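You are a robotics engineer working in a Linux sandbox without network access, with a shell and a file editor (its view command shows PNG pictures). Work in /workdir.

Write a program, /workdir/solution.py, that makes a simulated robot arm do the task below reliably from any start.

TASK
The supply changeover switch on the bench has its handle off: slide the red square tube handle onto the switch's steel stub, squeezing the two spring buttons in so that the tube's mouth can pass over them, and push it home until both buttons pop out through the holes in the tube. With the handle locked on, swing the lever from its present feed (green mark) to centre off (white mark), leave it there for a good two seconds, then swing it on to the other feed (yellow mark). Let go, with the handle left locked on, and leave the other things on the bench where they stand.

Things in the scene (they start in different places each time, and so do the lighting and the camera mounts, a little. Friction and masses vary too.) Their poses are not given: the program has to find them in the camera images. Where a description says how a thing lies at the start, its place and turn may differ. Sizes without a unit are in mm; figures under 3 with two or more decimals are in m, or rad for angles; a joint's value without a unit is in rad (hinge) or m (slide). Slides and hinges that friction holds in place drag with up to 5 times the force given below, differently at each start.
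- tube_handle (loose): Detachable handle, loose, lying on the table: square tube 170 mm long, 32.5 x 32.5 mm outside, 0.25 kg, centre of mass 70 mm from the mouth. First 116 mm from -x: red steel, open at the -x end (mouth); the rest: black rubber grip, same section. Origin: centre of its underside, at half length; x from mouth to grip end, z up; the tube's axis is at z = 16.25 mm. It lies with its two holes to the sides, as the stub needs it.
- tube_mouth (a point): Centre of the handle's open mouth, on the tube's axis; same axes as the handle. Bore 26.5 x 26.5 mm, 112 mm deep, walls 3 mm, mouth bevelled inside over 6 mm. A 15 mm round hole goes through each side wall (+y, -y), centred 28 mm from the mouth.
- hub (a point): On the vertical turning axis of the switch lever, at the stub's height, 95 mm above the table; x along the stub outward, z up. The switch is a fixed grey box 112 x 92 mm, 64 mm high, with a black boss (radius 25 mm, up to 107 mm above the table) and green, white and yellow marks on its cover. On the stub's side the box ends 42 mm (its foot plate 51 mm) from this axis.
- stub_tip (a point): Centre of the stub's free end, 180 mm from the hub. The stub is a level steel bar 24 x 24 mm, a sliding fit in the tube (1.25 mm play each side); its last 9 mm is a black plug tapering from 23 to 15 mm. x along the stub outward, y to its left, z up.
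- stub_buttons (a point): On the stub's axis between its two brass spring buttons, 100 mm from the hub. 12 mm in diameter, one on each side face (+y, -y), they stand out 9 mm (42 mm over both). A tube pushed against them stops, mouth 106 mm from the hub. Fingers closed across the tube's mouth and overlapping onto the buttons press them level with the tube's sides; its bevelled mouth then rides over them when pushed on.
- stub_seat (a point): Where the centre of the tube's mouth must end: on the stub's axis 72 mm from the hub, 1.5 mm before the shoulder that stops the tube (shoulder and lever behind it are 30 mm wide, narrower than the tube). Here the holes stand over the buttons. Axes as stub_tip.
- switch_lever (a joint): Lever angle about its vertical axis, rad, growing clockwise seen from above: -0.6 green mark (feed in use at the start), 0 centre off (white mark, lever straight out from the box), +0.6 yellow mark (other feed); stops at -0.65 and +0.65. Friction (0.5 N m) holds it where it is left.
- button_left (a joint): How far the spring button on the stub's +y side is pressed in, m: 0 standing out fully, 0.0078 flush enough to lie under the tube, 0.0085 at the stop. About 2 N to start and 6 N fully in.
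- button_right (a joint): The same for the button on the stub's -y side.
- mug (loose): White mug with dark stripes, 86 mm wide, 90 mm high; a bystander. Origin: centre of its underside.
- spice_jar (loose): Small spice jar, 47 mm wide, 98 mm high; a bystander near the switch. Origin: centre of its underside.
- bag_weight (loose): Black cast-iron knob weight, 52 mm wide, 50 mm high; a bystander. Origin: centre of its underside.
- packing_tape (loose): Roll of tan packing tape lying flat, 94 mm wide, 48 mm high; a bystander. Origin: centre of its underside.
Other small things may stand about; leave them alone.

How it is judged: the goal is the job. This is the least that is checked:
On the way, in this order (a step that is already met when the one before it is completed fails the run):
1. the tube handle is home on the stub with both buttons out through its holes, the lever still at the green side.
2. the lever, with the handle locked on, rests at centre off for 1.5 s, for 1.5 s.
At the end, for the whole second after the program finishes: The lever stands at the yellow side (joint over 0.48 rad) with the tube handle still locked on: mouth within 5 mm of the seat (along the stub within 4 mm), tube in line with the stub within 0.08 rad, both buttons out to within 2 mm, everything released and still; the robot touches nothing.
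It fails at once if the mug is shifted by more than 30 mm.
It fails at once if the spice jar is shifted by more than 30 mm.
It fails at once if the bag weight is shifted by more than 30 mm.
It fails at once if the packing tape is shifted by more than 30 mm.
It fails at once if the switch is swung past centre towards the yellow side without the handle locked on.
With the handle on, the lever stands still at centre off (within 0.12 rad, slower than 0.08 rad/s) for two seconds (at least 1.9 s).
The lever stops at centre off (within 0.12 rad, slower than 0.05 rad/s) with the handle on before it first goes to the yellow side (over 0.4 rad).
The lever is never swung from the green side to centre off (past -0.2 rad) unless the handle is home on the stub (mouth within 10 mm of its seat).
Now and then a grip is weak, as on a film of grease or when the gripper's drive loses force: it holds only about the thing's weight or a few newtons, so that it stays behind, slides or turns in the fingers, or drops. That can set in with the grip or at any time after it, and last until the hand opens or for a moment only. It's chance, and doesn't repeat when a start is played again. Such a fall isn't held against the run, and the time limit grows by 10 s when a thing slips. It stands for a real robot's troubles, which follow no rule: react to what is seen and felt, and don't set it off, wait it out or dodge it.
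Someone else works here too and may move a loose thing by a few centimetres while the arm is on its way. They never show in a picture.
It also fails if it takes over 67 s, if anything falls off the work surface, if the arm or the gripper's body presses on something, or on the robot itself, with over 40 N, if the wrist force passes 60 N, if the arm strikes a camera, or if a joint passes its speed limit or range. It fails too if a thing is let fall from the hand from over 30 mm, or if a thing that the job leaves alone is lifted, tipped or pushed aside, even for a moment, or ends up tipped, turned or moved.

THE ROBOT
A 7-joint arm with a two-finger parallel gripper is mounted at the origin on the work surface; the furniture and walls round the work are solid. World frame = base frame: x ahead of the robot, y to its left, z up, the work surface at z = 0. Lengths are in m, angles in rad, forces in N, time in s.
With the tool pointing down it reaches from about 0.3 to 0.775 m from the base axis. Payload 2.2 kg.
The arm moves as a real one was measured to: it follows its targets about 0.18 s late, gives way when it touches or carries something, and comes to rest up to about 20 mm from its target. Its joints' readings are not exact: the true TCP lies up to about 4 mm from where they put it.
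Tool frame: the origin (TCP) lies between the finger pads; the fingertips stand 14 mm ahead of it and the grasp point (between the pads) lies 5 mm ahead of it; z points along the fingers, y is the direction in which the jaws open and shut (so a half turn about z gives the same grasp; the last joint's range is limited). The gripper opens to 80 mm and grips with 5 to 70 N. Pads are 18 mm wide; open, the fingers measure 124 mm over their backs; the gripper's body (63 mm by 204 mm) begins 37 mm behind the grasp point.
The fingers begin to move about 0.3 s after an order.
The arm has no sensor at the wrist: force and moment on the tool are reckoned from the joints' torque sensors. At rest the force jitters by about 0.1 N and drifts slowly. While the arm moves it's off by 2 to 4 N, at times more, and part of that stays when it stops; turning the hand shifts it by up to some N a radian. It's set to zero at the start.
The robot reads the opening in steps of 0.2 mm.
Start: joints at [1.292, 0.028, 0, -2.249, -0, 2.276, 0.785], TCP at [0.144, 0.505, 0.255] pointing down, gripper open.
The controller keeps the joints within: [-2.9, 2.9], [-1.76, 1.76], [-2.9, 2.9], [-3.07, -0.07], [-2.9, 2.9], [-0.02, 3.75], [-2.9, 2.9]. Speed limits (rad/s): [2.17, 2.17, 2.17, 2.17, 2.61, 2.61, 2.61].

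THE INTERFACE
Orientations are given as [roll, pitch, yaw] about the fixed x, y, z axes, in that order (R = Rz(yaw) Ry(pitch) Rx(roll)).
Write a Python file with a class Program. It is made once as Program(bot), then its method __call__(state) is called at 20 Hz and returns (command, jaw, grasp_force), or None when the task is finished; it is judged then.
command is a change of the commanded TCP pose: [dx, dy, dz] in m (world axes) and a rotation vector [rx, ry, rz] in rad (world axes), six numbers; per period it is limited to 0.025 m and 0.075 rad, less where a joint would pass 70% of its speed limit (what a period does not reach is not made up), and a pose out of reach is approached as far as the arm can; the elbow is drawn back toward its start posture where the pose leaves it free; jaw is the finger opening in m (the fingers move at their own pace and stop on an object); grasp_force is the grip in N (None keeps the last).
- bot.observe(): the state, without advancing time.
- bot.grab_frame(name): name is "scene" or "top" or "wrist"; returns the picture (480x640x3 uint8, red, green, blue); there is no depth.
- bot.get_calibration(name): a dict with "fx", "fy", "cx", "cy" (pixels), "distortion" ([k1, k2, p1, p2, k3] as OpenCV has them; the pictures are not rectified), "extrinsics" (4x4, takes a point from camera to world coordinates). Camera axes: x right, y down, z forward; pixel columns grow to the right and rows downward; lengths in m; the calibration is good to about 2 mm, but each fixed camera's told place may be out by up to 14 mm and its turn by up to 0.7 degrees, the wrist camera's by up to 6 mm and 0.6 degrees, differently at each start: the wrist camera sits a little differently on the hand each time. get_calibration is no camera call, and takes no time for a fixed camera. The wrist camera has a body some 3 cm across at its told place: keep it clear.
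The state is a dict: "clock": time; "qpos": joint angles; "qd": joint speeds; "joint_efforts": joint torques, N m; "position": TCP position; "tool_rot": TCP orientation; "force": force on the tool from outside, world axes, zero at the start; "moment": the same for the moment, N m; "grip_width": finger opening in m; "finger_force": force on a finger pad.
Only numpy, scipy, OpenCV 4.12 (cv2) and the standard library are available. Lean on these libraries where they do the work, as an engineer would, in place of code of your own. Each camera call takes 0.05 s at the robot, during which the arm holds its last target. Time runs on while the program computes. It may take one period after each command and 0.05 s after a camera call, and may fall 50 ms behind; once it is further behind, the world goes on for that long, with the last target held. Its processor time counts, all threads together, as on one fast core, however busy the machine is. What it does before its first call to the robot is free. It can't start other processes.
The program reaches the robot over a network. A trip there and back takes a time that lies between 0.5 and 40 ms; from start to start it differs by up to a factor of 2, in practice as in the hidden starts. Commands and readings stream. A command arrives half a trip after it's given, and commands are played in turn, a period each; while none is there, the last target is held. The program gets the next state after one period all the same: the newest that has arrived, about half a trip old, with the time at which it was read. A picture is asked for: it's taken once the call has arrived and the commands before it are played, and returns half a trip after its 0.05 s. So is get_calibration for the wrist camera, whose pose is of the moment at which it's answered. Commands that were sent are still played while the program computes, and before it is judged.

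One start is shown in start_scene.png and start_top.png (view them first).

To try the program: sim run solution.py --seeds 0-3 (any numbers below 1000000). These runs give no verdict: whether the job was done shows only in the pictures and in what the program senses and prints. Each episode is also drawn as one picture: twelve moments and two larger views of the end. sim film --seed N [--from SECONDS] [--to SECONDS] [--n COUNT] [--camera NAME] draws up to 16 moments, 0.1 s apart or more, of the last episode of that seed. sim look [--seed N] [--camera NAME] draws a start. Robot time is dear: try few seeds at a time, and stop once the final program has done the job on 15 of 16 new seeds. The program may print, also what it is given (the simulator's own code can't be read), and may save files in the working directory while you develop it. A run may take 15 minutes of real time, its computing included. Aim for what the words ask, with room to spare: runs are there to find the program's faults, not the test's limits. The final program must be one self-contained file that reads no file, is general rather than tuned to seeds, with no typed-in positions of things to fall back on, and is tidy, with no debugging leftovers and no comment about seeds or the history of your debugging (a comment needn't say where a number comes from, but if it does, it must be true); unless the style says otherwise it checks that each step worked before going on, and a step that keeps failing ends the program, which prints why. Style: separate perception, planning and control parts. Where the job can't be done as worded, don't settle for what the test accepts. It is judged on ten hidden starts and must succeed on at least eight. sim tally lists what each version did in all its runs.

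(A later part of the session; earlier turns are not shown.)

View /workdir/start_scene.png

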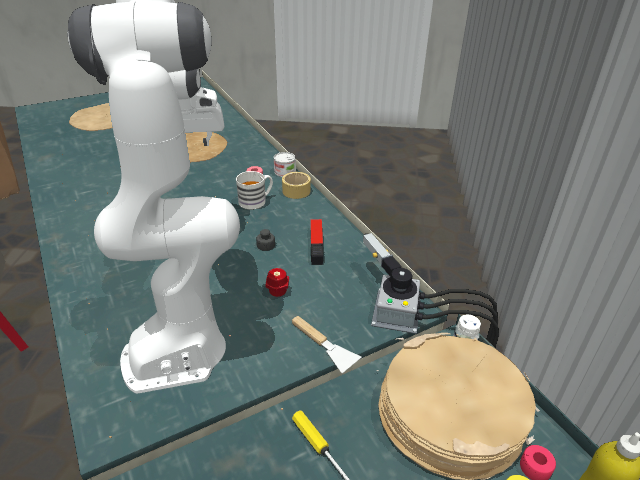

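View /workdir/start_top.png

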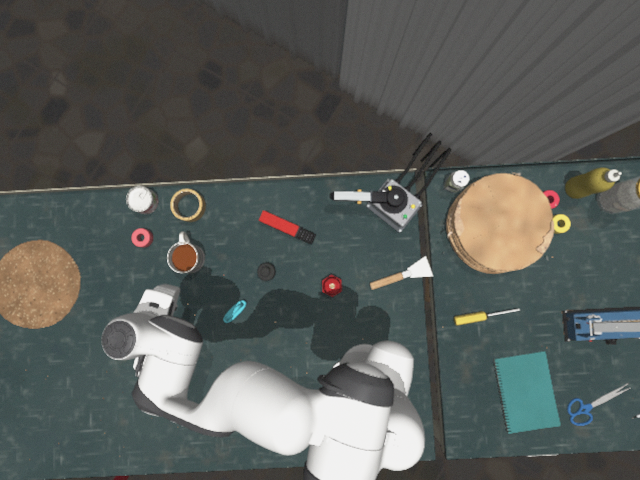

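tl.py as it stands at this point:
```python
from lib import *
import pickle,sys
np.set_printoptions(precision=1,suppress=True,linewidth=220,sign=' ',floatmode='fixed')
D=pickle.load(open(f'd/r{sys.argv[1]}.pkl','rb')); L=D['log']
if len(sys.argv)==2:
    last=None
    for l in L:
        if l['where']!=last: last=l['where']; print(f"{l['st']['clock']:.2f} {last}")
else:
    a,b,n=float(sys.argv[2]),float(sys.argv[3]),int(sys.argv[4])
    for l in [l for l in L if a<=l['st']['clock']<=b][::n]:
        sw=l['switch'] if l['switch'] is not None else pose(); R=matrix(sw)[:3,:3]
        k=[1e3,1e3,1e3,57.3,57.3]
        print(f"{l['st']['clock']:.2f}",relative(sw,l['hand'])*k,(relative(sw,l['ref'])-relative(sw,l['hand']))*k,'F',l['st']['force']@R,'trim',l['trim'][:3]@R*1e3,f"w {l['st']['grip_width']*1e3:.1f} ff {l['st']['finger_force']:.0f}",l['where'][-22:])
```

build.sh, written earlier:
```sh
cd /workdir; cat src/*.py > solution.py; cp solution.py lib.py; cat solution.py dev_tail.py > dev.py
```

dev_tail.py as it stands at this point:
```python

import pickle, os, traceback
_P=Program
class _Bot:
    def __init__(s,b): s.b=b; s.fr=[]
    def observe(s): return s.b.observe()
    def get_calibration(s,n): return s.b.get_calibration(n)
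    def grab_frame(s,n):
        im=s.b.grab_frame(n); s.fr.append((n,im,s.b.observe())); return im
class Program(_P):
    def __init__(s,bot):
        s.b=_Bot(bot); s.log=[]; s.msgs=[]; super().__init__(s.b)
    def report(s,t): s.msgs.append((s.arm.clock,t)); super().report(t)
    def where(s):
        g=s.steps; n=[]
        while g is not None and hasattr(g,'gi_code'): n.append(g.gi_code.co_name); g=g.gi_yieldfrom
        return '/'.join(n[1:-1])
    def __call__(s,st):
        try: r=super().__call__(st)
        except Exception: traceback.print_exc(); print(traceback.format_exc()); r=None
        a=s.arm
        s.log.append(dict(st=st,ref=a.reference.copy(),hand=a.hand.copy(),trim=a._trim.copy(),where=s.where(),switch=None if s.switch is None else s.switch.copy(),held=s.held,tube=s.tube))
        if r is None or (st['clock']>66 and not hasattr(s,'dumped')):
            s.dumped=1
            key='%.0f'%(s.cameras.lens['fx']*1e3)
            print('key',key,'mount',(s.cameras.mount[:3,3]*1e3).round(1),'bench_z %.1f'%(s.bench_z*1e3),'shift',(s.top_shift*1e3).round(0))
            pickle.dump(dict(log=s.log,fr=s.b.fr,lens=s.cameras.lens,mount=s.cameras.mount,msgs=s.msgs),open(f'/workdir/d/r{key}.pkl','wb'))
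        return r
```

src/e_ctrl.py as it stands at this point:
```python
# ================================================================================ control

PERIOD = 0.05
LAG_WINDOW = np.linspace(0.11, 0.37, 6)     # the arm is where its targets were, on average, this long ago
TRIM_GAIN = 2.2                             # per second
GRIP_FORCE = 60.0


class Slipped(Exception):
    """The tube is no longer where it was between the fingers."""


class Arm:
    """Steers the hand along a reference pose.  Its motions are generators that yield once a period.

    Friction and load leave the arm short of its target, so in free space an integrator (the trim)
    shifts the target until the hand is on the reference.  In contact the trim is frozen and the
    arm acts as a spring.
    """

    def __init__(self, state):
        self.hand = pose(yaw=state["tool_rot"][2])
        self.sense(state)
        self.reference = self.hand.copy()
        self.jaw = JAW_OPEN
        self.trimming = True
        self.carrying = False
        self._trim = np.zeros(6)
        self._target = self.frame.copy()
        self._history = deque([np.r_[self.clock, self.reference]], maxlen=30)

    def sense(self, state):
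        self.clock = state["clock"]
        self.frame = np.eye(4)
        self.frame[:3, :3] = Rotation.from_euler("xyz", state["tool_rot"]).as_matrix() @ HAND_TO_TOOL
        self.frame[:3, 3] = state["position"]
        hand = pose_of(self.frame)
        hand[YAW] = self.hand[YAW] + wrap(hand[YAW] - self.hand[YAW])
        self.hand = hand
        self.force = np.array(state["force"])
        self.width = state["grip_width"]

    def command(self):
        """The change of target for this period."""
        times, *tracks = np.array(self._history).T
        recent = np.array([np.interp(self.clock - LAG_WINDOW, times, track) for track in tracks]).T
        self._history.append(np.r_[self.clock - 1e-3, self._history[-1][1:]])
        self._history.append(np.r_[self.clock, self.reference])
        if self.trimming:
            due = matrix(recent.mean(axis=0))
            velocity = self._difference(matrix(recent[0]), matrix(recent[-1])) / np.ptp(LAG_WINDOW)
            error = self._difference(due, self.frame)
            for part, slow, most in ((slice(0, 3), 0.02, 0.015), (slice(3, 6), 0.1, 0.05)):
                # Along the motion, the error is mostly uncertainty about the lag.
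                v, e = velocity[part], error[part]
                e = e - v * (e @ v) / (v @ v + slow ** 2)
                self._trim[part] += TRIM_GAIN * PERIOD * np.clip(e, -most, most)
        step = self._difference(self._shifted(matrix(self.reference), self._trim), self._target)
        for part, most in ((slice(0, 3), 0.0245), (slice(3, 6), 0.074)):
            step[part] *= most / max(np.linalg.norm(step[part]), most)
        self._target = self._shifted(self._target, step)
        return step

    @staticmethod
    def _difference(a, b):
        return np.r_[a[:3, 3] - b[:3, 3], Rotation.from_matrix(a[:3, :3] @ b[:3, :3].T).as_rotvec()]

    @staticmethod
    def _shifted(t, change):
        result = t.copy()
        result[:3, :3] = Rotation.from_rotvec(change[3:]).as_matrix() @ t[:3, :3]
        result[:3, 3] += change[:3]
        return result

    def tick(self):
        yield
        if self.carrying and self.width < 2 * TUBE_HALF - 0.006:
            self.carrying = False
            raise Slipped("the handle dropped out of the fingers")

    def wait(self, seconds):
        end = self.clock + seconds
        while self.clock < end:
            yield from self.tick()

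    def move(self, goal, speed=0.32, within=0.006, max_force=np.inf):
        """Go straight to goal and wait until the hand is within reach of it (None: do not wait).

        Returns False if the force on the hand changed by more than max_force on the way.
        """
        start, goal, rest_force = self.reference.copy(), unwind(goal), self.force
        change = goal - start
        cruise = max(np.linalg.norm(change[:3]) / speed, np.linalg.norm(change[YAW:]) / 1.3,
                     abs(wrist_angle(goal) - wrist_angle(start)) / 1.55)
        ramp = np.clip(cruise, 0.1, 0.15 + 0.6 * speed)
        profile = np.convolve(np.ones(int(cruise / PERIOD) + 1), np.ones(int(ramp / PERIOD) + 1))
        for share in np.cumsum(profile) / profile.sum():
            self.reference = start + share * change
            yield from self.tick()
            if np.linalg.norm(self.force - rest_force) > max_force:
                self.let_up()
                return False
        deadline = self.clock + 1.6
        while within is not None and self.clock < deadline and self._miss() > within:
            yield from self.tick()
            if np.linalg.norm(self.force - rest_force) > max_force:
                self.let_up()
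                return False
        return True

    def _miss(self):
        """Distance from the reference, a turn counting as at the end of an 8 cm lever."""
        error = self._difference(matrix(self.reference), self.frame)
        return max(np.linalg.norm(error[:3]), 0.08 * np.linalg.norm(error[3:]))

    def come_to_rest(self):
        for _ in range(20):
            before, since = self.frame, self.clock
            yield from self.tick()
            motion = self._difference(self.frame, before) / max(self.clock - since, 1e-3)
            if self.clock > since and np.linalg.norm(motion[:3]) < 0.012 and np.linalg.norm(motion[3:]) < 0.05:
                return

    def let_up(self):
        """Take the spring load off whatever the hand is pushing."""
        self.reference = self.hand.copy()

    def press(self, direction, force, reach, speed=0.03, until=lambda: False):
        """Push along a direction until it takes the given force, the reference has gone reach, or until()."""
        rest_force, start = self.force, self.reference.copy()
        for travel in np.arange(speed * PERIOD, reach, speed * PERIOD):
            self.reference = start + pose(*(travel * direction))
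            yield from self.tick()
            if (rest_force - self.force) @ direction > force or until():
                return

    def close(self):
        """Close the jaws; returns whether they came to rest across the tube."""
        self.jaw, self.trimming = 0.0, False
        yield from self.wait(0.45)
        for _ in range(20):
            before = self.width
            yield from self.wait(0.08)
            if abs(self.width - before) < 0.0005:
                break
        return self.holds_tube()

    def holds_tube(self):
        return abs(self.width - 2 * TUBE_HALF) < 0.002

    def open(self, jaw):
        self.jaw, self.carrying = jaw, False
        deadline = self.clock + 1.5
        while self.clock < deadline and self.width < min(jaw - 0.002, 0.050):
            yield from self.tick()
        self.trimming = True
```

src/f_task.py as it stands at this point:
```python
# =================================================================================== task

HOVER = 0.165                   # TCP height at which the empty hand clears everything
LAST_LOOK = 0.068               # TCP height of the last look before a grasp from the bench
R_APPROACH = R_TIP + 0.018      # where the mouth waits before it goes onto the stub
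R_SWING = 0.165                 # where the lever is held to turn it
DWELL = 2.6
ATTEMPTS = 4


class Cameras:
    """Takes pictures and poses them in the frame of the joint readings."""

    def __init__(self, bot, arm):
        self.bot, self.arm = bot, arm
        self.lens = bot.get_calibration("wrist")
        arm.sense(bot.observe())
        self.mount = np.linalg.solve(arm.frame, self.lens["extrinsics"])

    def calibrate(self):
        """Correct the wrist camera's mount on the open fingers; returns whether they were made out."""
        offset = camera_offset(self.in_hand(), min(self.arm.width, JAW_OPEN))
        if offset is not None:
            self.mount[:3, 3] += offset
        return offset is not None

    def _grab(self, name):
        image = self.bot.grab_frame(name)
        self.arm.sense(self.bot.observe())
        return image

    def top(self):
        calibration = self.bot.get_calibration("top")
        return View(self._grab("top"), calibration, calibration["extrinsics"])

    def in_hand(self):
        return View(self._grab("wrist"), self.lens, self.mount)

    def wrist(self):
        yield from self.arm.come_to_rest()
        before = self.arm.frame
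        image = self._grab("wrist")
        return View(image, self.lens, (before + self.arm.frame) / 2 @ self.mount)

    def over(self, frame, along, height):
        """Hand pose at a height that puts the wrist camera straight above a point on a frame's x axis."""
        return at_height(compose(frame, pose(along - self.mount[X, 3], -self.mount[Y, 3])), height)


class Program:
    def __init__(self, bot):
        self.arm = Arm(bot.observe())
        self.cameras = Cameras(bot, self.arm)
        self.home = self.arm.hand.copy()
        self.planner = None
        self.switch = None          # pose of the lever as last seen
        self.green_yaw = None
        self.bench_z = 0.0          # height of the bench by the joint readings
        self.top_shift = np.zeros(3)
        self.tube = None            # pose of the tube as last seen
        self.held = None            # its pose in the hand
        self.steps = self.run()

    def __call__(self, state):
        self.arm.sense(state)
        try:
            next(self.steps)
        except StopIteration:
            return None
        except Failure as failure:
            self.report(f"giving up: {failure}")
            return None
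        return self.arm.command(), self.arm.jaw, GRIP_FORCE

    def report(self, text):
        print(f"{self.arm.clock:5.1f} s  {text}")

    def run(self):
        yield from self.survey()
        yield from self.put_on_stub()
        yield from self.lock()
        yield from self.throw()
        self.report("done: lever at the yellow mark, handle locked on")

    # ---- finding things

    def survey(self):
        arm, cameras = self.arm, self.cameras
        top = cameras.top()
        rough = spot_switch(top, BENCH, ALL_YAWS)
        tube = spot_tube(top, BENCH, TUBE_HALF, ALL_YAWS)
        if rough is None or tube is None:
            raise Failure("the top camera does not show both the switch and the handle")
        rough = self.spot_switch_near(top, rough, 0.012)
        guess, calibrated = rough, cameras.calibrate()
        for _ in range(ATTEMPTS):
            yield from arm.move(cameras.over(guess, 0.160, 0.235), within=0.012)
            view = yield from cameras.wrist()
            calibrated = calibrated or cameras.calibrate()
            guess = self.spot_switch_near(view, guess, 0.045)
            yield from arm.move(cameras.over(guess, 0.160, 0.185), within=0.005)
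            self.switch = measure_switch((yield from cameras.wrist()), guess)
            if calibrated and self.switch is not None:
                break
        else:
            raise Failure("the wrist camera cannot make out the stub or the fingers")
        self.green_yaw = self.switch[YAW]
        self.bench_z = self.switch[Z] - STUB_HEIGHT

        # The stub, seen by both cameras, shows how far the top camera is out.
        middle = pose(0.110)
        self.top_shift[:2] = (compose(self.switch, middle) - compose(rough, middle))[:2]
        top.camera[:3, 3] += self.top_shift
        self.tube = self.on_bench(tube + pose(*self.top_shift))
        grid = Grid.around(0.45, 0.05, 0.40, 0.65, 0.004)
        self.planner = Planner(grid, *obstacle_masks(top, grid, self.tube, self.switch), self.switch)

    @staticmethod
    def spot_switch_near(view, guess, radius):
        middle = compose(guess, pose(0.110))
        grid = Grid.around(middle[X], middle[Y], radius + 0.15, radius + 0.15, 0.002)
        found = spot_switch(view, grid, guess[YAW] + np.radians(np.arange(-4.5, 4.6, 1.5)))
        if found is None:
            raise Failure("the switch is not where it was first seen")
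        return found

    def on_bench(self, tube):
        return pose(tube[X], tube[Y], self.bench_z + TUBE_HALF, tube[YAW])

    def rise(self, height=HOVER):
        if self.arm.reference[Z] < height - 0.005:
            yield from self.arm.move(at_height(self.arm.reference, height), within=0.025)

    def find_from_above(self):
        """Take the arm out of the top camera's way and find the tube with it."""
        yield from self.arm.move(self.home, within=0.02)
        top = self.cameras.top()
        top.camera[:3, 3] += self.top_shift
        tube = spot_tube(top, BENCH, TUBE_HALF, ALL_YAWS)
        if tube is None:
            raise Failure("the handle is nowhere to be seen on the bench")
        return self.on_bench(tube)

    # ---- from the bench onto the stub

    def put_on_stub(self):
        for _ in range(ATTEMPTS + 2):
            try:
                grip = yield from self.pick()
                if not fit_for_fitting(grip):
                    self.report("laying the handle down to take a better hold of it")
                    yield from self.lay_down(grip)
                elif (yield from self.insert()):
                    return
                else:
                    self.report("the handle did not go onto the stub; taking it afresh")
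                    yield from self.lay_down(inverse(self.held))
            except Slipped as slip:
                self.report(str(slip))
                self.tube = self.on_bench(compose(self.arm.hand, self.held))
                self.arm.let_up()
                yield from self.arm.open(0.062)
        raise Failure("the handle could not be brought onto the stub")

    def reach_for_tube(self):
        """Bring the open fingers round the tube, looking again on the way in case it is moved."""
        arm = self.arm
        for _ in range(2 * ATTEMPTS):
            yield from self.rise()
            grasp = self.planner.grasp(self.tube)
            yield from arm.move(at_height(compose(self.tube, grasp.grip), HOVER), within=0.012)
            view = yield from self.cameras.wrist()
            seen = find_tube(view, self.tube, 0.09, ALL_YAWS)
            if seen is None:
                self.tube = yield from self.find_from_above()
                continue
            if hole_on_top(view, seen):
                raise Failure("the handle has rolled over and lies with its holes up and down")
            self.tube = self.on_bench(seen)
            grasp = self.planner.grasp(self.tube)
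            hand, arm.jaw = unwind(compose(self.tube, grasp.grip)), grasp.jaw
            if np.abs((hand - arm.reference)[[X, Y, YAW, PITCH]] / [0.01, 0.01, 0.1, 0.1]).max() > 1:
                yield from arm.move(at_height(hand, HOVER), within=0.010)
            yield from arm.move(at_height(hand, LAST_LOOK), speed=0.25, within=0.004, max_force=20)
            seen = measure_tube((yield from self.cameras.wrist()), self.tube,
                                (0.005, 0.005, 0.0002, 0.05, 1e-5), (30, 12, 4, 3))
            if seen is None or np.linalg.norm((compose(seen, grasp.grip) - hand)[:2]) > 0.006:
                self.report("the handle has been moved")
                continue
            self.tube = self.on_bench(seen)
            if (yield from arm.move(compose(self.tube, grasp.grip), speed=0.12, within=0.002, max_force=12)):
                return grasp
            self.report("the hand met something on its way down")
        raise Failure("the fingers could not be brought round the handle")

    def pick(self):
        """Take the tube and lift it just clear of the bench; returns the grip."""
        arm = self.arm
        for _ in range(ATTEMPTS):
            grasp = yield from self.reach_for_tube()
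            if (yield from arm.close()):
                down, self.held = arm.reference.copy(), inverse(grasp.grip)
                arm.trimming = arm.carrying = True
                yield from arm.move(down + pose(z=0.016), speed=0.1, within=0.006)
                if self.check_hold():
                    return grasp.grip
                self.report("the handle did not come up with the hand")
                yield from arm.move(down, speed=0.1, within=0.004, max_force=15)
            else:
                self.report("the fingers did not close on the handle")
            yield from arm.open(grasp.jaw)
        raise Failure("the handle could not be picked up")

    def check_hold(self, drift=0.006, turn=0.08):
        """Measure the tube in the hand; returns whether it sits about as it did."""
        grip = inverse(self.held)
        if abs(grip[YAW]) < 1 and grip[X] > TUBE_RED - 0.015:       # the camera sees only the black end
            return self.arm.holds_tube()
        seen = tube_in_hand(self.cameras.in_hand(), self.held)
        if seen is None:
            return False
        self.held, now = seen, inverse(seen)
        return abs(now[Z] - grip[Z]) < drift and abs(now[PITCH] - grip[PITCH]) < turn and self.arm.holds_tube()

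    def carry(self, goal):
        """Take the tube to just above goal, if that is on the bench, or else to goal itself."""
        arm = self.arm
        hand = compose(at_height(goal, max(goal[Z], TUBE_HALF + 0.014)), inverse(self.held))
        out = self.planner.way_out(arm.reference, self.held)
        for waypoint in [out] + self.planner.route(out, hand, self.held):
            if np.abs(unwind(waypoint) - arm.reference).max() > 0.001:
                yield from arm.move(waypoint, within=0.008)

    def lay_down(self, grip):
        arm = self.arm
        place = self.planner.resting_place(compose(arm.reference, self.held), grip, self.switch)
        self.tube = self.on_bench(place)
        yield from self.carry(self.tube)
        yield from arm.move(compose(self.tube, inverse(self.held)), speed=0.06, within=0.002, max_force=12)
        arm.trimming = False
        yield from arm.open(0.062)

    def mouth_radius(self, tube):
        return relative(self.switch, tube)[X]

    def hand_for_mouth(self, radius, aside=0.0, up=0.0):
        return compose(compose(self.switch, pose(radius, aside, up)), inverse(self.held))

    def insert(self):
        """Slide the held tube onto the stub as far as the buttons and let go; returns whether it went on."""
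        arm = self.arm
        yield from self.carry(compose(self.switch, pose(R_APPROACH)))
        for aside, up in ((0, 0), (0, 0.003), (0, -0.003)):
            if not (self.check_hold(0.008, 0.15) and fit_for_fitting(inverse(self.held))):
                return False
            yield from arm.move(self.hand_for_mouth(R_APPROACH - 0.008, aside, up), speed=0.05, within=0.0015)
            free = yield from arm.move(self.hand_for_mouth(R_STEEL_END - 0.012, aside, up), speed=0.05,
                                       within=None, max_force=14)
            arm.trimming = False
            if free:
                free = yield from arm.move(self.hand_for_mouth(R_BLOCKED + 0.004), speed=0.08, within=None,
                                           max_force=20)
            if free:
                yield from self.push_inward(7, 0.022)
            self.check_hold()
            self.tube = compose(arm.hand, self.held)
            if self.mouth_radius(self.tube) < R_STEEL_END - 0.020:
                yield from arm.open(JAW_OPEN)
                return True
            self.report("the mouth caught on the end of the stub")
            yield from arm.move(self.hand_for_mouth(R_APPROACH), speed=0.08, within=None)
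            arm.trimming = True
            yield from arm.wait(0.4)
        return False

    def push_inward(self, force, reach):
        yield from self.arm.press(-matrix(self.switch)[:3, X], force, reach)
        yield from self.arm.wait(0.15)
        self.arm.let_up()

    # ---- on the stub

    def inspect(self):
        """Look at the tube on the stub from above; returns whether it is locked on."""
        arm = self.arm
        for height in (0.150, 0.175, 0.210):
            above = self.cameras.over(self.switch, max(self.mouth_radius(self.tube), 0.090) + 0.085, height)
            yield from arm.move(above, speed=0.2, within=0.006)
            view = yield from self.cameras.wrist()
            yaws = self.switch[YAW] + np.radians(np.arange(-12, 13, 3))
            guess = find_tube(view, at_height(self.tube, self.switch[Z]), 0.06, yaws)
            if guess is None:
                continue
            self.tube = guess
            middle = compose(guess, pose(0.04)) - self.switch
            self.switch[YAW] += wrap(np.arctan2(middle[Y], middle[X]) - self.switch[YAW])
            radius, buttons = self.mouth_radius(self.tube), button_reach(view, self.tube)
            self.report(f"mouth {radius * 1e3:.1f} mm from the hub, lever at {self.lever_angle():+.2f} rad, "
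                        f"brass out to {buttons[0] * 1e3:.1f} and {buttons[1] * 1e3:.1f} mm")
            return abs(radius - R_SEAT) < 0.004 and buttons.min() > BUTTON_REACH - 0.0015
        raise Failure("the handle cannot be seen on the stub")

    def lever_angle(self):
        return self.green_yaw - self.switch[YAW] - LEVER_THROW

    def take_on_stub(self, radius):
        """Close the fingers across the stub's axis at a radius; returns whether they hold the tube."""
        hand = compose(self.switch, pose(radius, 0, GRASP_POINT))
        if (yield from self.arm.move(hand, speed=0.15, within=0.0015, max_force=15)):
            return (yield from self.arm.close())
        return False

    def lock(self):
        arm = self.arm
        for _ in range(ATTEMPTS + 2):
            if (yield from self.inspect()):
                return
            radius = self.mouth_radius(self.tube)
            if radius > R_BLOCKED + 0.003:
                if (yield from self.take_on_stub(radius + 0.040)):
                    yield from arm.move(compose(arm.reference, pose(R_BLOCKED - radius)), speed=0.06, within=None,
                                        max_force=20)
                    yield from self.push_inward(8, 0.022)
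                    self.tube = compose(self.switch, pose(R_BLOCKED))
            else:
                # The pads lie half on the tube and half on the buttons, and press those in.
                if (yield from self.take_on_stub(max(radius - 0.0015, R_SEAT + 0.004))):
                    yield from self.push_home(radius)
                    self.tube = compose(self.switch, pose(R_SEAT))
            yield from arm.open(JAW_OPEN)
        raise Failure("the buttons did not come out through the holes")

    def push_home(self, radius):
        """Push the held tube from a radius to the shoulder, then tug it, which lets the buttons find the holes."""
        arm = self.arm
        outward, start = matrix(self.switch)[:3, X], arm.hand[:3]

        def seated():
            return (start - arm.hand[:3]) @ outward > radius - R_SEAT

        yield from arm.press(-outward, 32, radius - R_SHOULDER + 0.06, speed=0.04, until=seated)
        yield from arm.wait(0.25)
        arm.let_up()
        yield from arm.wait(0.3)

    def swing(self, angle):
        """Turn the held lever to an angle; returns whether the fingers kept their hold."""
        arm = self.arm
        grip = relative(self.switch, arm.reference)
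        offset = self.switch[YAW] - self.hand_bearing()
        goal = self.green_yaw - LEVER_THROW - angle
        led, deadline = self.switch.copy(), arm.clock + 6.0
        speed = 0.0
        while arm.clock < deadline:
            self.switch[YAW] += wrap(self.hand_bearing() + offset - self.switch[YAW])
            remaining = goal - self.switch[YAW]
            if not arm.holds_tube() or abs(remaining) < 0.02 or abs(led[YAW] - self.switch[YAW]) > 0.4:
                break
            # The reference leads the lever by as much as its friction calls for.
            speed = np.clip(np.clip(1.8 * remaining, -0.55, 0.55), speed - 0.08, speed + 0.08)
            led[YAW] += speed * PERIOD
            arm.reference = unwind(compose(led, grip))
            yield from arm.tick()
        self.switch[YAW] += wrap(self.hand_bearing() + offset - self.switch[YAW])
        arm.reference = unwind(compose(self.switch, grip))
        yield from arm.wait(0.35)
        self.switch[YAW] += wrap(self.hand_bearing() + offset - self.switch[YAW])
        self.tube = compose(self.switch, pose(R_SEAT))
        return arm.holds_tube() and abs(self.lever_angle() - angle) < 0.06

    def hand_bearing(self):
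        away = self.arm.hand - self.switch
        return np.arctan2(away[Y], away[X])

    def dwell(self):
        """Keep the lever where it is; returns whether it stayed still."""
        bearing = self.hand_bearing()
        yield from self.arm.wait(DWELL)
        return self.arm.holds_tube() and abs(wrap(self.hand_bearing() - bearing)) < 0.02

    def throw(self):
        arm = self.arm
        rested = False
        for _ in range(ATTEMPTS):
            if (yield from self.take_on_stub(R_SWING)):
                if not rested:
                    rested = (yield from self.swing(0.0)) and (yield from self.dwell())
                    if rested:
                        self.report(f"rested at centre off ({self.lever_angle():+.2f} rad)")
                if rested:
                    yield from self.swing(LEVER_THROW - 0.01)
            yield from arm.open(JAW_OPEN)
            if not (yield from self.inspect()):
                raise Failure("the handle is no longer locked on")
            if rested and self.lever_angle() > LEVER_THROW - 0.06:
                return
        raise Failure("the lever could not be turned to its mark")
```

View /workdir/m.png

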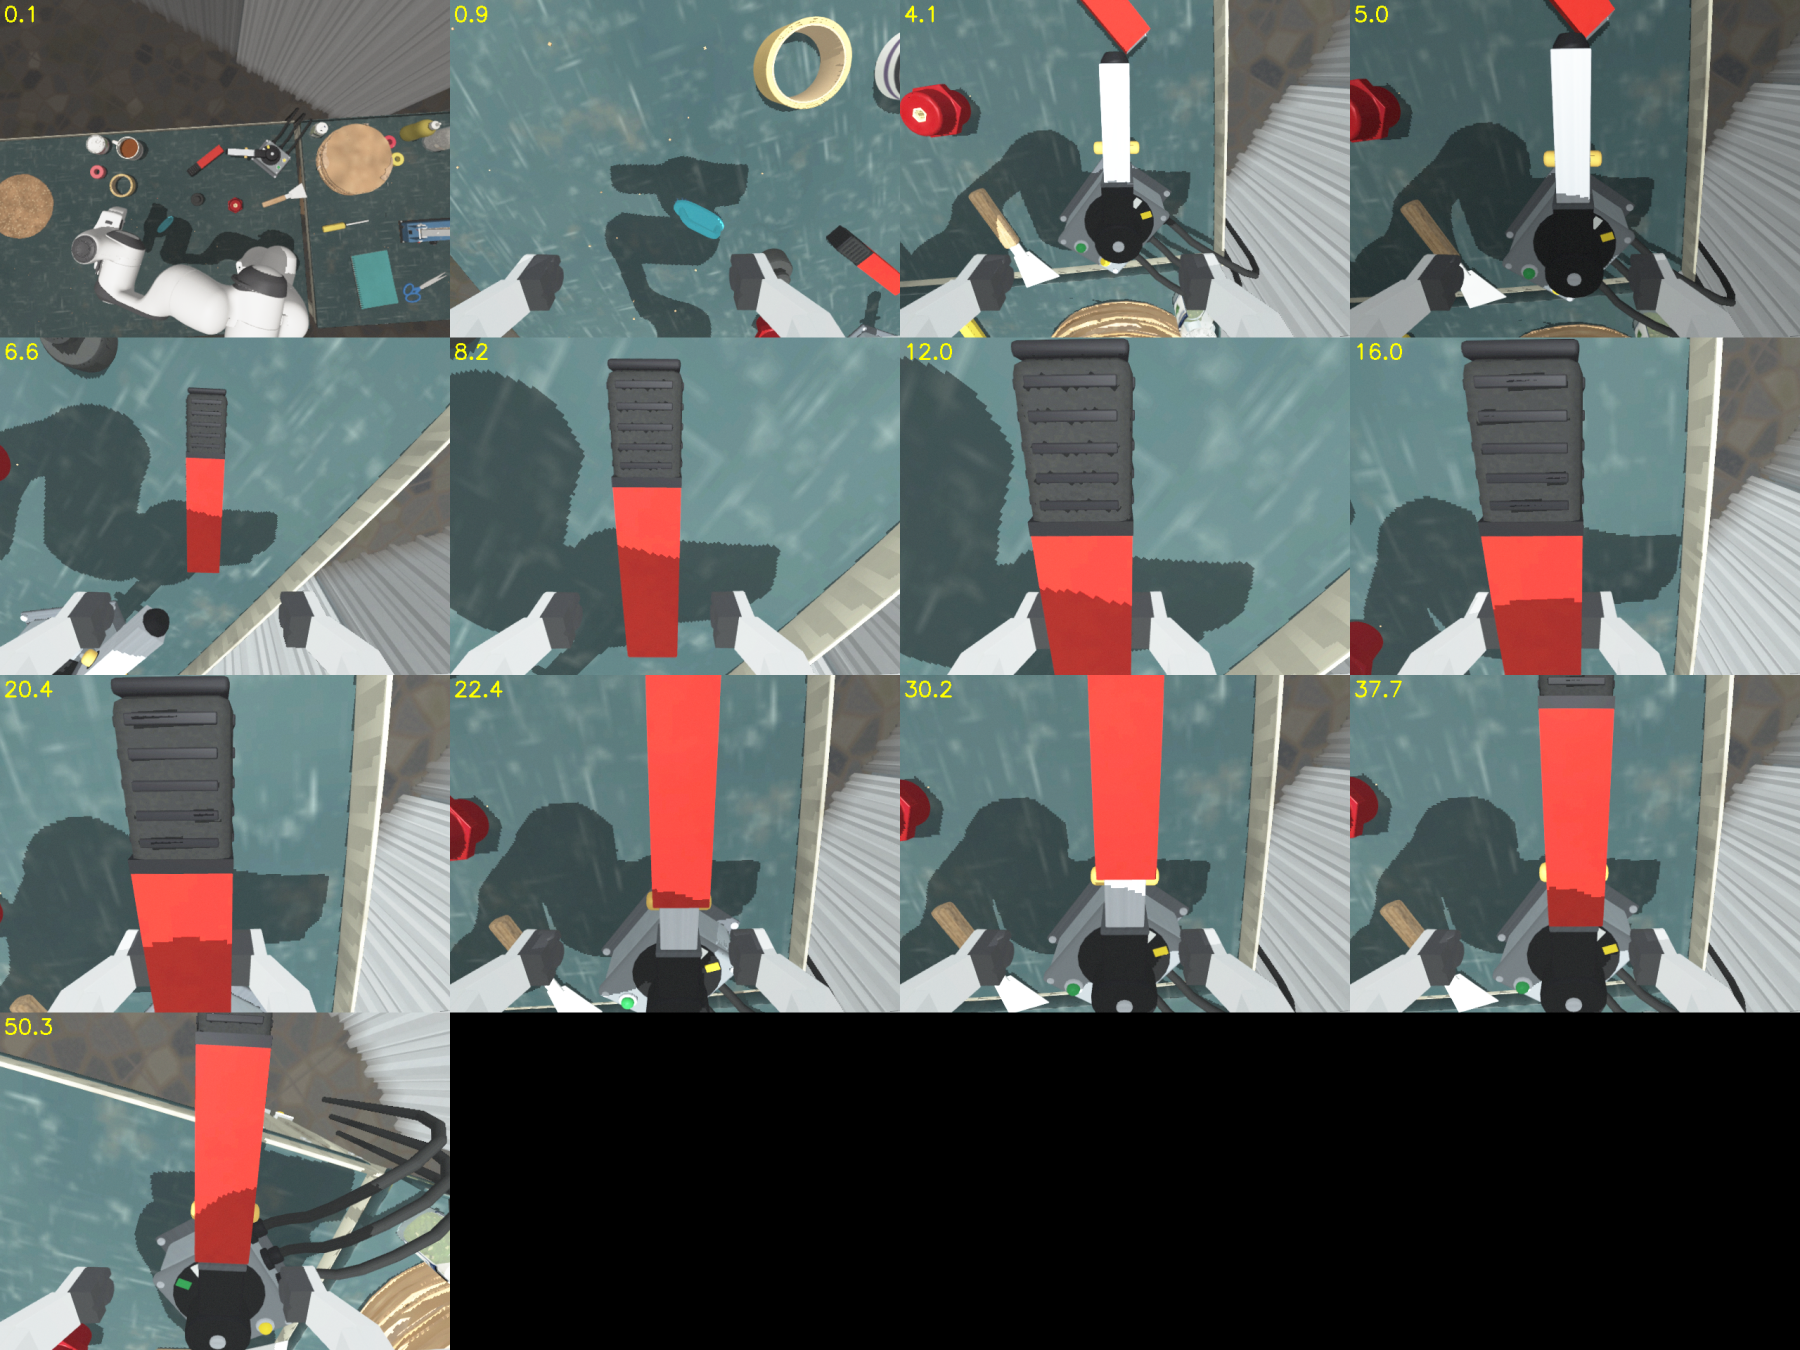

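```bash
cd /workdir; cat > id.py <<'E'
from lib import *
import pickle,sys
np.set_printoptions(precision=3,suppress=True,linewidth=200)
DH=[(0,.333,0),(0,0,-np.pi/2),(0,.316,np.pi/2),(.0825,0,np.pi/2),(-.0825,.384,-np.pi/2),(0,0,np.pi/2),(.088,0,np.pi/2)]
def fk(q):
    T=np.eye(4);A=[];O=[]
    for (a,d,al),t in zip(DH,q):
        ca,sa,c,s=np.cos(al),np.sin(al),np.cos(t),np.sin(t)
        T=T@np.array([[c,-s,0,a],[s*ca,c*ca,-sa,-sa*d],[s*sa,c*sa,ca,ca*d],[0,0,0,1]]);A.append(T[:3,2]);O.append(T[:3,3])
    return T,np.array(A),np.array(O)
def jac(q,p):
    T,A,O=fk(q); return np.vstack([np.cross(A,p-O).T,A.T])
if __name__=='__main__':
  for key in sys.argv[1:]:
    L=pickle.load(open(f'd/r{key}.pkl','rb'))['log']
    st=L[0]['st'];T,_,_=fk(st['qpos']);print(np.linalg.inv(T)@np.r_[st['position'],1])
    t=np.array([l['st']['clock'] for l in L]);qd=np.array([l['st']['qd'] for l in L])
    J=np.array([jac(l['st']['qpos'],l['st']['position']) for l in L])
    E=[];
    for l in L:
        tg=Arm._shifted(matrix(l['ref']),l['trim']);f=np.eye(4);f[:3,:3]=Rotation.from_euler('xyz',l['st']['tool_rot']).as_matrix()@HAND_TO_TOOL;f[:3,3]=l['st']['position']
        E.append(Arm._difference(tg,f))
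    E=np.array(E);V=np.einsum('nij,nj->ni',J,qd);Ac=np.gradient(V,t,axis=0)
    free=np.array([any(k in l['where'] for k in('survey','reach_for','inspect','take_on_stub/move')) for l in L])
    if key==sys.argv[1]: pass
    # friction state: last direction of motion
    S=np.zeros_like(qd);s=np.zeros(7)
    for i in range(len(t)):
        s=np.where(abs(qd[i])>.01,np.sign(qd[i]),s);S[i]=s
    m=free&(abs(qd[:,[1,3]])>.015).all(1)&(t>1.2);print(m.sum())
    W=np.array([1,1,1,.15,.15,.15])*1e3
    def pred(x,mode):
        Kx=np.diag([400,400,400,15,15,15.]);Kq=np.diag([40,30,50,25,35,25,10.])
        B=J@np.linalg.inv(np.transpose(J,(0,2,1))@Kx@J+Kq) if mode else J*.01
        return np.einsum('nij,nj->ni',B,x[:7]*np.tanh(qd/.01))+V*np.repeat(x[7:9],3)+Ac*x[9]+x[10:16]*1e-3
    for mode in (0,1):
        r=least_squares(lambda x:((pred(x,mode)-E)*W)[m].ravel(),np.zeros(16),loss='soft_l1')
        print(mode,r.x,((pred(r.x,mode)-E)*W)[m].std(0))
E
python3 id.py 347101;  python3 tl.py 347101 39 48 4
```

```text
[-0.    -0.     0.206  1.   ]
197
0 [ 0.223  2.347  0.109  2.18   1.436  0.971  2.213  0.241  0.247  0.028  0.955 -1.22   1.929 -2.399 -0.561 -1.882] [4.429 4.423 6.58  1.502 1.794 1.269]
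1 [ 0.453  1.171  0.65   1.617  0.978  0.886  0.588  0.234  0.246  0.028  1.028 -1.495  2.779 -4.63   0.467 -0.218] [3.528 4.201 5.298 1.235 1.633 1.269]
39.00 [159.5   0.7   5.9  -0.1  -0.3] [ 5.5 -0.7 -0.9  0.1  0.3] F [ 0.9  2.6 -0.8] trim [-2.3 -9.3  0.5] w 79.9 ff 0 hrow/take_on_stub/move
39.20 [160.5  -1.7   7.0  -0.2  -0.4] [ 4.5  1.7 -2.0  0.2  0.4] F [ 1.6  3.2 -1.3] trim [-0.1 -8.8 -0.2] w 79.9 ff 0 hrow/take_on_stub/move
39.40 [162.6  -1.7   7.2  -0.2  -0.3] [ 2.4  1.7 -2.2  0.2  0.3] F [ 1.2  2.4 -0.9] trim [ 1.3 -8.0 -1.2] w 79.9 ff 0 hrow/take_on_stub/move
39.60 [165.0  -1.0   6.3  -0.1  -0.1] [ 0.0  1.0 -1.3  0.1  0.1] F [ 1.3  2.1 -0.4] trim [ 1.7 -7.5 -1.9] w 79.9 ff 0 hrow/take_on_stub/move
39.80 [165.8  -0.6   5.3  -0.0  -0.0] [-0.8  0.6 -0.3  0.0  0.0] F [ 1.5  2.0  0.4] trim [ 1.7 -7.5 -1.9] w 79.9 ff 0 ake_on_stub/close/wait
40.00 [165.6  -0.6   4.9  -0.0   0.0] [-0.6  0.6  0.1  0.0 -0.0] F [ 1.8  1.9  0.3] trim [ 1.7 -7.5 -1.9] w 79.9 ff 0 ake_on_stub/close/wait
40.20 [165.5  -0.6   4.9  -0.0   0.0] [-0.5  0.6  0.1  0.0 -0.0] F [ 2.0  2.0  0.1] trim [ 1.7 -7.5 -1.9] w 63.6 ff 0 ake_on_stub/close/wait
40.40 [165.5  -0.6   4.9  -0.0   0.1] [-0.5  0.6  0.1  0.0 -0.1] F [ 2.0  2.0  0.2] trim [ 1.7 -7.5 -1.9] w 43.6 ff 0 ake_on_stub/close/wait
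40.60 [165.8  -0.2   4.7   0.0   0.1] [-0.8  0.2  0.3 -0.0 -0.1] F [ 1.3  5.0  4.2] trim [ 1.7 -7.5 -1.9] w 32.2 ff 60 ake_on_stub/close/wait
40.80 [165.8  -0.2   4.7   0.0   0.1] [-0.8 -3.7  0.3 -1.4 -0.1] F [ 1.4  5.2  4.3] trim [ 1.7 -7.5 -1.9] w 32.2 ff 60 throw/swing
41.00 [165.7  -0.2   4.7  -0.5   0.2] [ -1.7 -18.1   0.3  -5.9  -0.2] F [ 1.3  7.9  6.5] trim [ 1.7 -7.5 -1.9] w 32.2 ff 60 throw/swing
41.20 [165.6  -0.2   4.8  -1.8   0.2] [ -3.8 -31.9   0.2  -9.4  -0.2] F [ 2.4  7.0 -0.1] trim [ 1.9 -7.4 -1.9] w 32.2 ff 60 throw/swing
41.40 [165.7  -0.2   4.9  -1.9   0.3] [ -4.4 -34.3   0.1 -10.2  -0.3] F [ 1.9  7.4  1.0] trim [ 2.6 -7.2 -1.9] w 32.2 ff 60 throw/swing
41.60 [165.7  -0.2   4.9  -2.0   0.2] [ -4.5 -34.8   0.1 -10.3  -0.2] F [ 2.6  7.6  0.6] trim [ 3.3 -6.9 -1.9] w 32.2 ff 60 throw/swing
41.80 [165.7  -0.2   5.0  -2.1   0.1] [ -4.3 -34.0   0.0  -9.8  -0.1] F [ 0.9  6.9  0.9] trim [ 4.1 -6.5 -1.9] w 32.2 ff 60 throw/swing
42.00 [165.6  -0.2   5.0  -2.2   0.0] [ -3.0 -27.9   0.0  -7.6  -0.0] F [-0.0  5.0  1.7] trim [ 4.7 -6.0 -1.9] w 32.2 ff 60 throw/swing
42.20 [165.6  -0.2   5.0  -2.3   0.1] [ -1.9 -20.4   0.0  -4.9  -0.1] F [-0.1  4.4  0.2] trim [ 5.2 -5.6 -1.9] w 32.2 ff 60 throw/swing
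42.40 [165.6  -0.2   5.0  -2.4   0.1] [ -1.3 -14.9   0.0  -2.9  -0.1] F [-1.8  3.9  1.4] trim [ 5.5 -5.4 -1.9] w 32.2 ff 60 throw/swing
42.60 [165.6  -2.3   5.0  -3.1   0.1] [-0.6  2.3  0.0  3.1 -0.1] F [-2.1  1.6  2.9] trim [ 5.5 -5.3 -1.9] w 32.2 ff 60 throw/swing/wait
42.80 [167.0  -0.8   4.9  -2.1   0.1] [-2.0  0.8  0.1  2.1 -0.1] F [ 0.0 -3.7  0.5] trim [ 5.5 -5.3 -1.9] w 32.2 ff 60 throw/swing/wait
43.00 [167.3  -0.1   4.9  -1.8   0.1] [-2.3  0.5  0.1  1.9 -0.1] F [-0.3 -3.8  1.1] trim [ 5.5 -5.3 -1.9] w 32.2 ff 60 throw/dwell/wait
43.20 [167.4  -0.0   4.9  -1.7   0.1] [-2.4  0.5  0.1  1.9 -0.1] F [-0.6 -3.2  2.0] trim [ 5.5 -5.3 -1.9] w 32.2 ff 60 throw/dwell/wait
43.40 [167.4   0.0   4.9  -1.6   0.0] [-2.4  0.4  0.1  1.8 -0.0] F [-0.7 -3.0  2.5] trim [ 5.5 -5.3 -1.9] w 32.2 ff 60 throw/dwell/wait
43.60 [167.5   0.0   4.8  -1.5   0.0] [-2.5  0.4  0.2  1.7 -0.0] F [-1.0 -2.6  2.9] trim [ 5.5 -5.3 -1.9] w 32.2 ff 60 throw/dwell/wait
43.80 [167.5   0.0   4.8  -1.5   0.0] [-2.5  0.4  0.2  1.6 -0.0] F [-1.1 -2.3  3.4] trim [ 5.5 -5.3 -1.9] w 32.2 ff 60 throw/dwell/wait
44.00 [167.6   0.0   4.8  -1.4   0.0] [-2.6  0.4  0.2  1.5 -0.0] F [-1.3 -2.3  3.6] trim [ 5.5 -5.3 -1.9] w 32.2 ff 60 throw/dwell/wait
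44.20 [167.6  -0.0   4.8  -1.3   0.0] [-2.6  0.5  0.2  1.5 -0.0] F [-1.4 -2.2  3.7] trim [ 5.5 -5.3 -1.9] w 32.2 ff 60 throw/dwell/wait
44.40 [167.6  -0.0   4.8  -1.3   0.0] [-2.6  0.5  0.2  1.4 -0.0] F [-1.6 -2.0  3.9] trim [ 5.5 -5.3 -1.9] w 32.2 ff 60 throw/dwell/wait
44.60 [167.7  -0.0   4.8  -1.2   0.0] [-2.7  0.5  0.2  1.4 -0.0] F [-1.7 -1.9  4.1] trim [ 5.5 -5.3 -1.9] w 32.2 ff 60 throw/dwell/wait
44.80 [167.7  -0.0   4.8  -1.2   0.0] [-2.7  0.5  0.2  1.3 -0.0] F [-1.8 -1.7  4.3] trim [ 5.5 -5.3 -1.9] w 32.2 ff 60 throw/dwell/wait
45.00 [167.7  -0.1   4.8  -1.1  -0.0] [-2.7  0.5  0.2  1.3  0.0] F [-1.8 -1.7  4.4] trim [ 5.5 -5.3 -1.9] w 32.2 ff 60 throw/dwell/wait
45.20 [167.7  -0.1   4.8  -1.1  -0.0] [-2.7  0.5  0.2  1.2  0.0] F [-2.0 -1.7  4.5] trim [ 5.5 -5.3 -1.9] w 32.2 ff 60 throw/dwell/wait
45.40 [167.7  -0.1   4.8  -1.0  -0.0] [-2.7  0.5  0.2  1.2  0.0] F [-2.1 -1.5  4.7] trim [ 5.5 -5.3 -1.9] w 32.2 ff 60 throw/dwell/wait
45.60 [167.7  -0.1   4.8  -1.0  -0.0] [-2.8 -6.0  0.2 -1.1  0.0] F [-2.1 -1.3  4.6] trim [ 5.5 -5.3 -1.9] w 32.2 ff 60 throw/swing
45.80 [167.2  -0.1   5.0  -0.8  -0.1] [ -3.5 -20.7   0.0  -6.4   0.1] F [ 0.3 -1.5 -0.3] trim [ 5.6 -5.3 -1.9] w 32.2 ff 60 throw/swing
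46.00 [166.9  -0.1   5.0  -2.6  -0.1] [ -5.6 -34.8   0.0  -9.6   0.1] F [ 0.7  3.3 -0.4] trim [ 5.7 -5.1 -1.9] w 32.2 ff 60 throw/swing
46.20 [166.8  -0.1   5.1  -2.6  -0.2] [ -6.0 -37.1  -0.1 -10.5   0.2] F [ 0.4  2.9  1.4] trim [ 6.2 -4.6 -1.9] w 32.2 ff 60 throw/swing
46.40 [166.6  -0.1   5.1  -2.7  -0.4] [ -5.9 -37.5  -0.1 -10.5   0.4] F [ 0.1  3.0  1.0] trim [ 6.6 -3.9 -1.9] w 32.2 ff 60 throw/swing
46.60 [166.4  -0.1   5.1  -2.8  -0.5] [ -5.5 -36.8  -0.1 -10.1   0.5] F [ 2.0  1.4  1.8] trim [ 7.0 -3.2 -1.9] w 32.2 ff 60 throw/swing
46.80 [166.1  -0.1   5.1  -2.9  -0.6] [ -4.1 -30.9  -0.1  -7.9   0.6] F [ 3.5  0.4  2.1] trim [ 7.3 -2.4 -1.9] w 32.2 ff 60 throw/swing
47.00 [166.0  -0.1   5.1  -3.0  -0.7] [ -2.6 -23.3  -0.1  -5.2   0.7] F [ 3.0  1.2  1.5] trim [ 7.5 -1.8 -1.9] w 32.2 ff 60 throw/swing
47.20 [165.9  -0.1   5.1  -3.0  -0.8] [ -1.8 -17.7  -0.1  -3.2   0.8] F [ 2.9  2.3  1.9] trim [ 7.5 -1.4 -1.9] w 32.2 ff 60 throw/swing
47.40 [165.8  -2.1   5.1  -3.8  -0.8] [-0.9  2.6 -0.1  3.9  0.8] F [ 1.6 -2.0  3.2] trim [ 7.5 -1.4 -1.9] w 32.2 ff 60 throw/swing/wait
47.60 [166.5  -0.1   5.0  -2.2  -0.7] [-1.5  0.3  0.0  2.3  0.7] F [ 0.0 -6.4  5.4] trim [ 7.5 -1.4 -1.9] w 32.2 ff 60 throw/open
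47.80 [166.6  -0.1   4.9  -2.0  -0.7] [-1.6  0.3  0.1  2.1  0.7] F [-0.7 -5.6  6.3] trim [ 7.5 -1.4 -1.9] w 32.2 ff 60 throw/open
48.00 [166.7   0.3   4.7  -1.8  -0.7] [-1.7 -0.1  0.3  1.9  0.7] F [ 3.8 -5.9 -0.4] trim [ 7.5 -1.4 -1.9] w 35.0 ff 0 throw/open
```

```bash
cd /workdir; cat > ed.py <<'E'
def sub(f,a,b):
    f='/workdir/src/'+{'b':'b_view.py','c':'c_percep.py','d':'d_plan.py','e':'e_ctrl.py','f':'f_task.py','a':'a_head.py'}[f]
    s=open(f).read(); assert s.count(a)==1,(s.count(a),a); open(f,'w').write(s.replace(a,b))
E
python3 - <<'E'
from ed import sub
sub('e','''GRIP_FORCE = 60.0

''','''GRIP_FORCE = 60.0

# The arm's links (modified Denavit-Hartenberg a, d, alpha) and a model of its servo.
LINKS = [(0, 0.333, 0), (0, 0, -np.pi / 2), (0, 0.316, np.pi / 2), (0.0825, 0, np.pi / 2),
         (-0.0825, 0.384, -np.pi / 2), (0, 0, np.pi / 2), (0.088, 0, np.pi / 2)]
HAND_STIFFNESS = np.diag([400.0, 400.0, 400.0, 15.0, 15.0, 15.0])
JOINT_STIFFNESS = np.diag([40.0, 30.0, 50.0, 25.0, 35.0, 25.0, 10.0])
JOINT_FRICTION = np.array([0.35, 1.0, 0.45, 1.35, 0.7, 0.65, 0.4])      # N m, kept a little under the real one
REVERSAL = 0.0007                           # joint travel over which the friction allowance builds up


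def jacobian(angles, tcp):
    t, columns = np.eye(4), []
    for (a, d, alpha), angle in zip(LINKS, angles):
        ca, sa, c, s = np.cos(alpha), np.sin(alpha), np.cos(angle), np.sin(angle)
        t = t @ np.array([[c, -s, 0, a], [s * ca, c * ca, -sa, -sa * d], [s * sa, c * sa, ca, ca * d], [0, 0, 0, 1]])
        columns.append(np.r_[np.cross(t[:3, 2], tcp - t[:3, 3]), t[:3, 2]])
    return np.array(columns).T

''')
sub('e','''    Friction and load leave the arm short of its target, so in free space an integrator (the trim)
    shifts the target until the hand is on the reference.  In contact the trim is frozen and the
    arm acts as a spring.
''','''    Friction and load leave the arm short of its target.  So the target leads the reference by what
    the joints' friction takes, and in free space an integrator (the trim) removes the rest of the
    error.  In contact the trim is frozen and the arm acts as a spring.
''')
sub('e','''        self._target = self.frame.copy()
''','''        self._sliding = np.zeros(7)         # which way each joint is being driven, -1 to 1
        self._target = self.frame.copy()
''')
sub('e','''        self.width = state["grip_width"]
''','''        self.width, self.squeeze = state["grip_width"], state["finger_force"]
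        self.angles = state["qpos"]
''')
s=open('/workdir/src/e_ctrl.py').read()
a=s.index('    def command(self)');b=s.index('    @staticmethod')
s=s[:a]+'''    def command(self):
        """The change of target for this period."""
        reference, previous = matrix(self.reference), self._history[-1][1:]
        error = self._tracking_error() if self.trimming else np.zeros(6)
        self._history.extend([np.r_[self.clock - 1e-3, previous], np.r_[self.clock, self.reference]])
        correction = TRIM_GAIN * PERIOD * error
        self._trim += correction
        lead = self._friction_lead(self._difference(reference, matrix(previous)) + correction)
        step = self._difference(self._shifted(reference, self._trim + lead), self._target)
        for part, most in ((slice(0, 3), 0.0245), (slice(3, 6), 0.074)):
            step[part] *= most / max(np.linalg.norm(step[part]), most)
        self._target = self._shifted(self._target, step)
        return step

    def _tracking_error(self):
        """How far the hand is from where it should be by now, allowing for its lag."""
        times, *tracks = np.array(self._history).T
        recent = np.array([np.interp(self.clock - LAG_WINDOW, times, track) for track in tracks]).T
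        velocity = self._difference(matrix(recent[0]), matrix(recent[-1])) / np.ptp(LAG_WINDOW)
        error = self._difference(matrix(recent.mean(axis=0)), self.frame)
        for part, slow, most in ((slice(0, 3), 0.02, 0.015), (slice(3, 6), 0.1, 0.05)):
            # Along the motion, the error is mostly uncertainty about the lag.
            v, e = velocity[part], error[part]
            error[part] = np.clip(e - v * (e @ v) / (v @ v + slow ** 2), -most, most)
        return error

    def _friction_lead(self, motion):
        """Offset of the target that overcomes the joints' friction for a wanted motion of the hand."""
        j = jacobian(self.angles, self.hand[:3])
        self._sliding = np.clip(self._sliding + np.linalg.pinv(j) @ motion / REVERSAL, -1, 1)
        return j @ np.linalg.solve(j.T @ HAND_STIFFNESS @ j + JOINT_STIFFNESS, JOINT_FRICTION * self._sliding)

'''+s[b:]
open('/workdir/src/e_ctrl.py','w').write(s)
sub('e','''        self.reference = self.hand.copy()

    def press''','''        self.reference = self.hand.copy()
        self._history.append(np.r_[self.clock, self.reference])
        self._sliding[:] = 0

    def press''')
sub('e','< 0.012 and np.linalg.norm(motion[3:]) < 0.05','< 0.015 and np.linalg.norm(motion[3:]) < 0.06')
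sub('e','''    def holds_tube(self):
        return abs(self.width - 2 * TUBE_HALF) < 0.002
''','''    def holds_tube(self):
        return abs(self.width - 2 * TUBE_HALF) < 0.002

    def grips_firmly(self):
        return self.holds_tube() and self.squeeze > GRIP_FORCE / 2
''')
sub('f','''        def seated():
            return (start - arm.hand[:3]) @ outward > radius - R_SEAT

        yield from arm.press(-outward, 32, radius - R_SHOULDER + 0.06, speed=0.04, until=seated)
        yield from arm.wait(0.25)
''','''        def seated_or_slipping():
            return (start - arm.hand[:3]) @ outward > radius - R_SEAT or not arm.grips_firmly()

        yield from arm.press(-outward, 30, radius - R_SHOULDER + 0.06, speed=0.05, until=seated_or_slipping)
        if arm.grips_firmly():
            yield from arm.wait(0.2)
''')
sub('f','''        arm.let_up()
        yield from arm.wait(0.3)

''','''        arm.let_up()
        yield from arm.wait(0.1)

''')
sub('f',', then tug it, which lets the buttons find the holes.','.')
sub('f','''        arm.reference = unwind(compose(self.switch, grip))
        yield from arm.wait(0.35)''','''        arm.let_up()
        yield from arm.wait(0.3)''')
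sub('f','radius > R_BLOCKED + 0.003','radius > R_BLOCKED + 0.005')
sub('f','max(radius - 0.0015, R_SEAT + 0.004)','np.clip(radius - 0.0015, R_SEAT + 0.004, R_BLOCKED)')
sub('f','abs(radius - R_SEAT) < 0.004 and buttons.min() > BUTTON_REACH - 0.0015','abs(radius - R_SEAT) < 0.005 and buttons.min() > 0.0185 and buttons.sum() > 2 * BUTTON_REACH - 0.002')
sub('f','''            self.tube = guess
            middle = compose(guess, pose(0.04)) - self.switch''','''            sagging = measure_tube(view, guess, (0.003, 0.003, 0.0004, 0.03, 0.008), (6, 3))
            self.tube = guess if sagging is None else sagging
            middle = compose(self.tube, pose(0.04)) - self.switch''')
E
sh build.sh; sim run dev.py --seeds 1-2
```

```text
seed 1: ran (44.19 s, 1.43 s of it while the program computed)
  peaks (forces smoothed over 0.04 s; joint_speed as a share of its limit): {'wrist_N': 10.59, 'joint_speed': 0.59}
  printed:
     10.2 s  laying the handle down to take a better hold of it
     25.8 s  mouth 106.8 mm from the hub, lever at -0.61 rad, brass out to 0.0 and 0.0 mm
     31.7 s  mouth 72.1 mm from the hub, lever at -0.61 rad, brass out to 20.8 and 21.5 mm
     38.9 s  rested at centre off (-0.00 rad)
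     42.8 s  mouth 72.5 mm from the hub, lever at +0.57 rad, brass out to 20.3 and 21.8 mm
     42.8 s  done: lever at the yellow mark, handle locked on
    key 347101 mount [ 82.8 -19.3  76.2] bench_z -2.0 shift [ 13. -21.   0.]
seed 2: ran (36.27 s, 1.2 s of it while the program computed)
  peaks (forces smoothed over 0.04 s; joint_speed as a share of its limit): {'wrist_N': 10.44, 'joint_speed': 0.36}; upsets: ['tube_handle was moved 19 mm at 5.9 s']
  printed:
     17.5 s  mouth 107.6 mm from the hub, lever at -0.60 rad, brass out to 0.0 and 0.0 mm
     23.3 s  mouth 71.9 mm from the hub, lever at -0.60 rad, brass out to 21.8 and 20.5 mm
     30.5 s  rested at centre off (+0.01 rad)
     34.9 s  mouth 73.0 mm from the hub, lever at +0.58 rad, brass out to 20.5 and 21.8 mm
     34.9 s  done: lever at the yellow mark, handle locked on
    key 347101 mount [ 84.9 -14.7  78. ] bench_z -2.1 shift [-8. -6.  0.]
seed 1 drawn, picture: /workdir/pics/film_5_1.png
seed 2 drawn, picture: /workdir/pics/film_5_2.png
2 run
```

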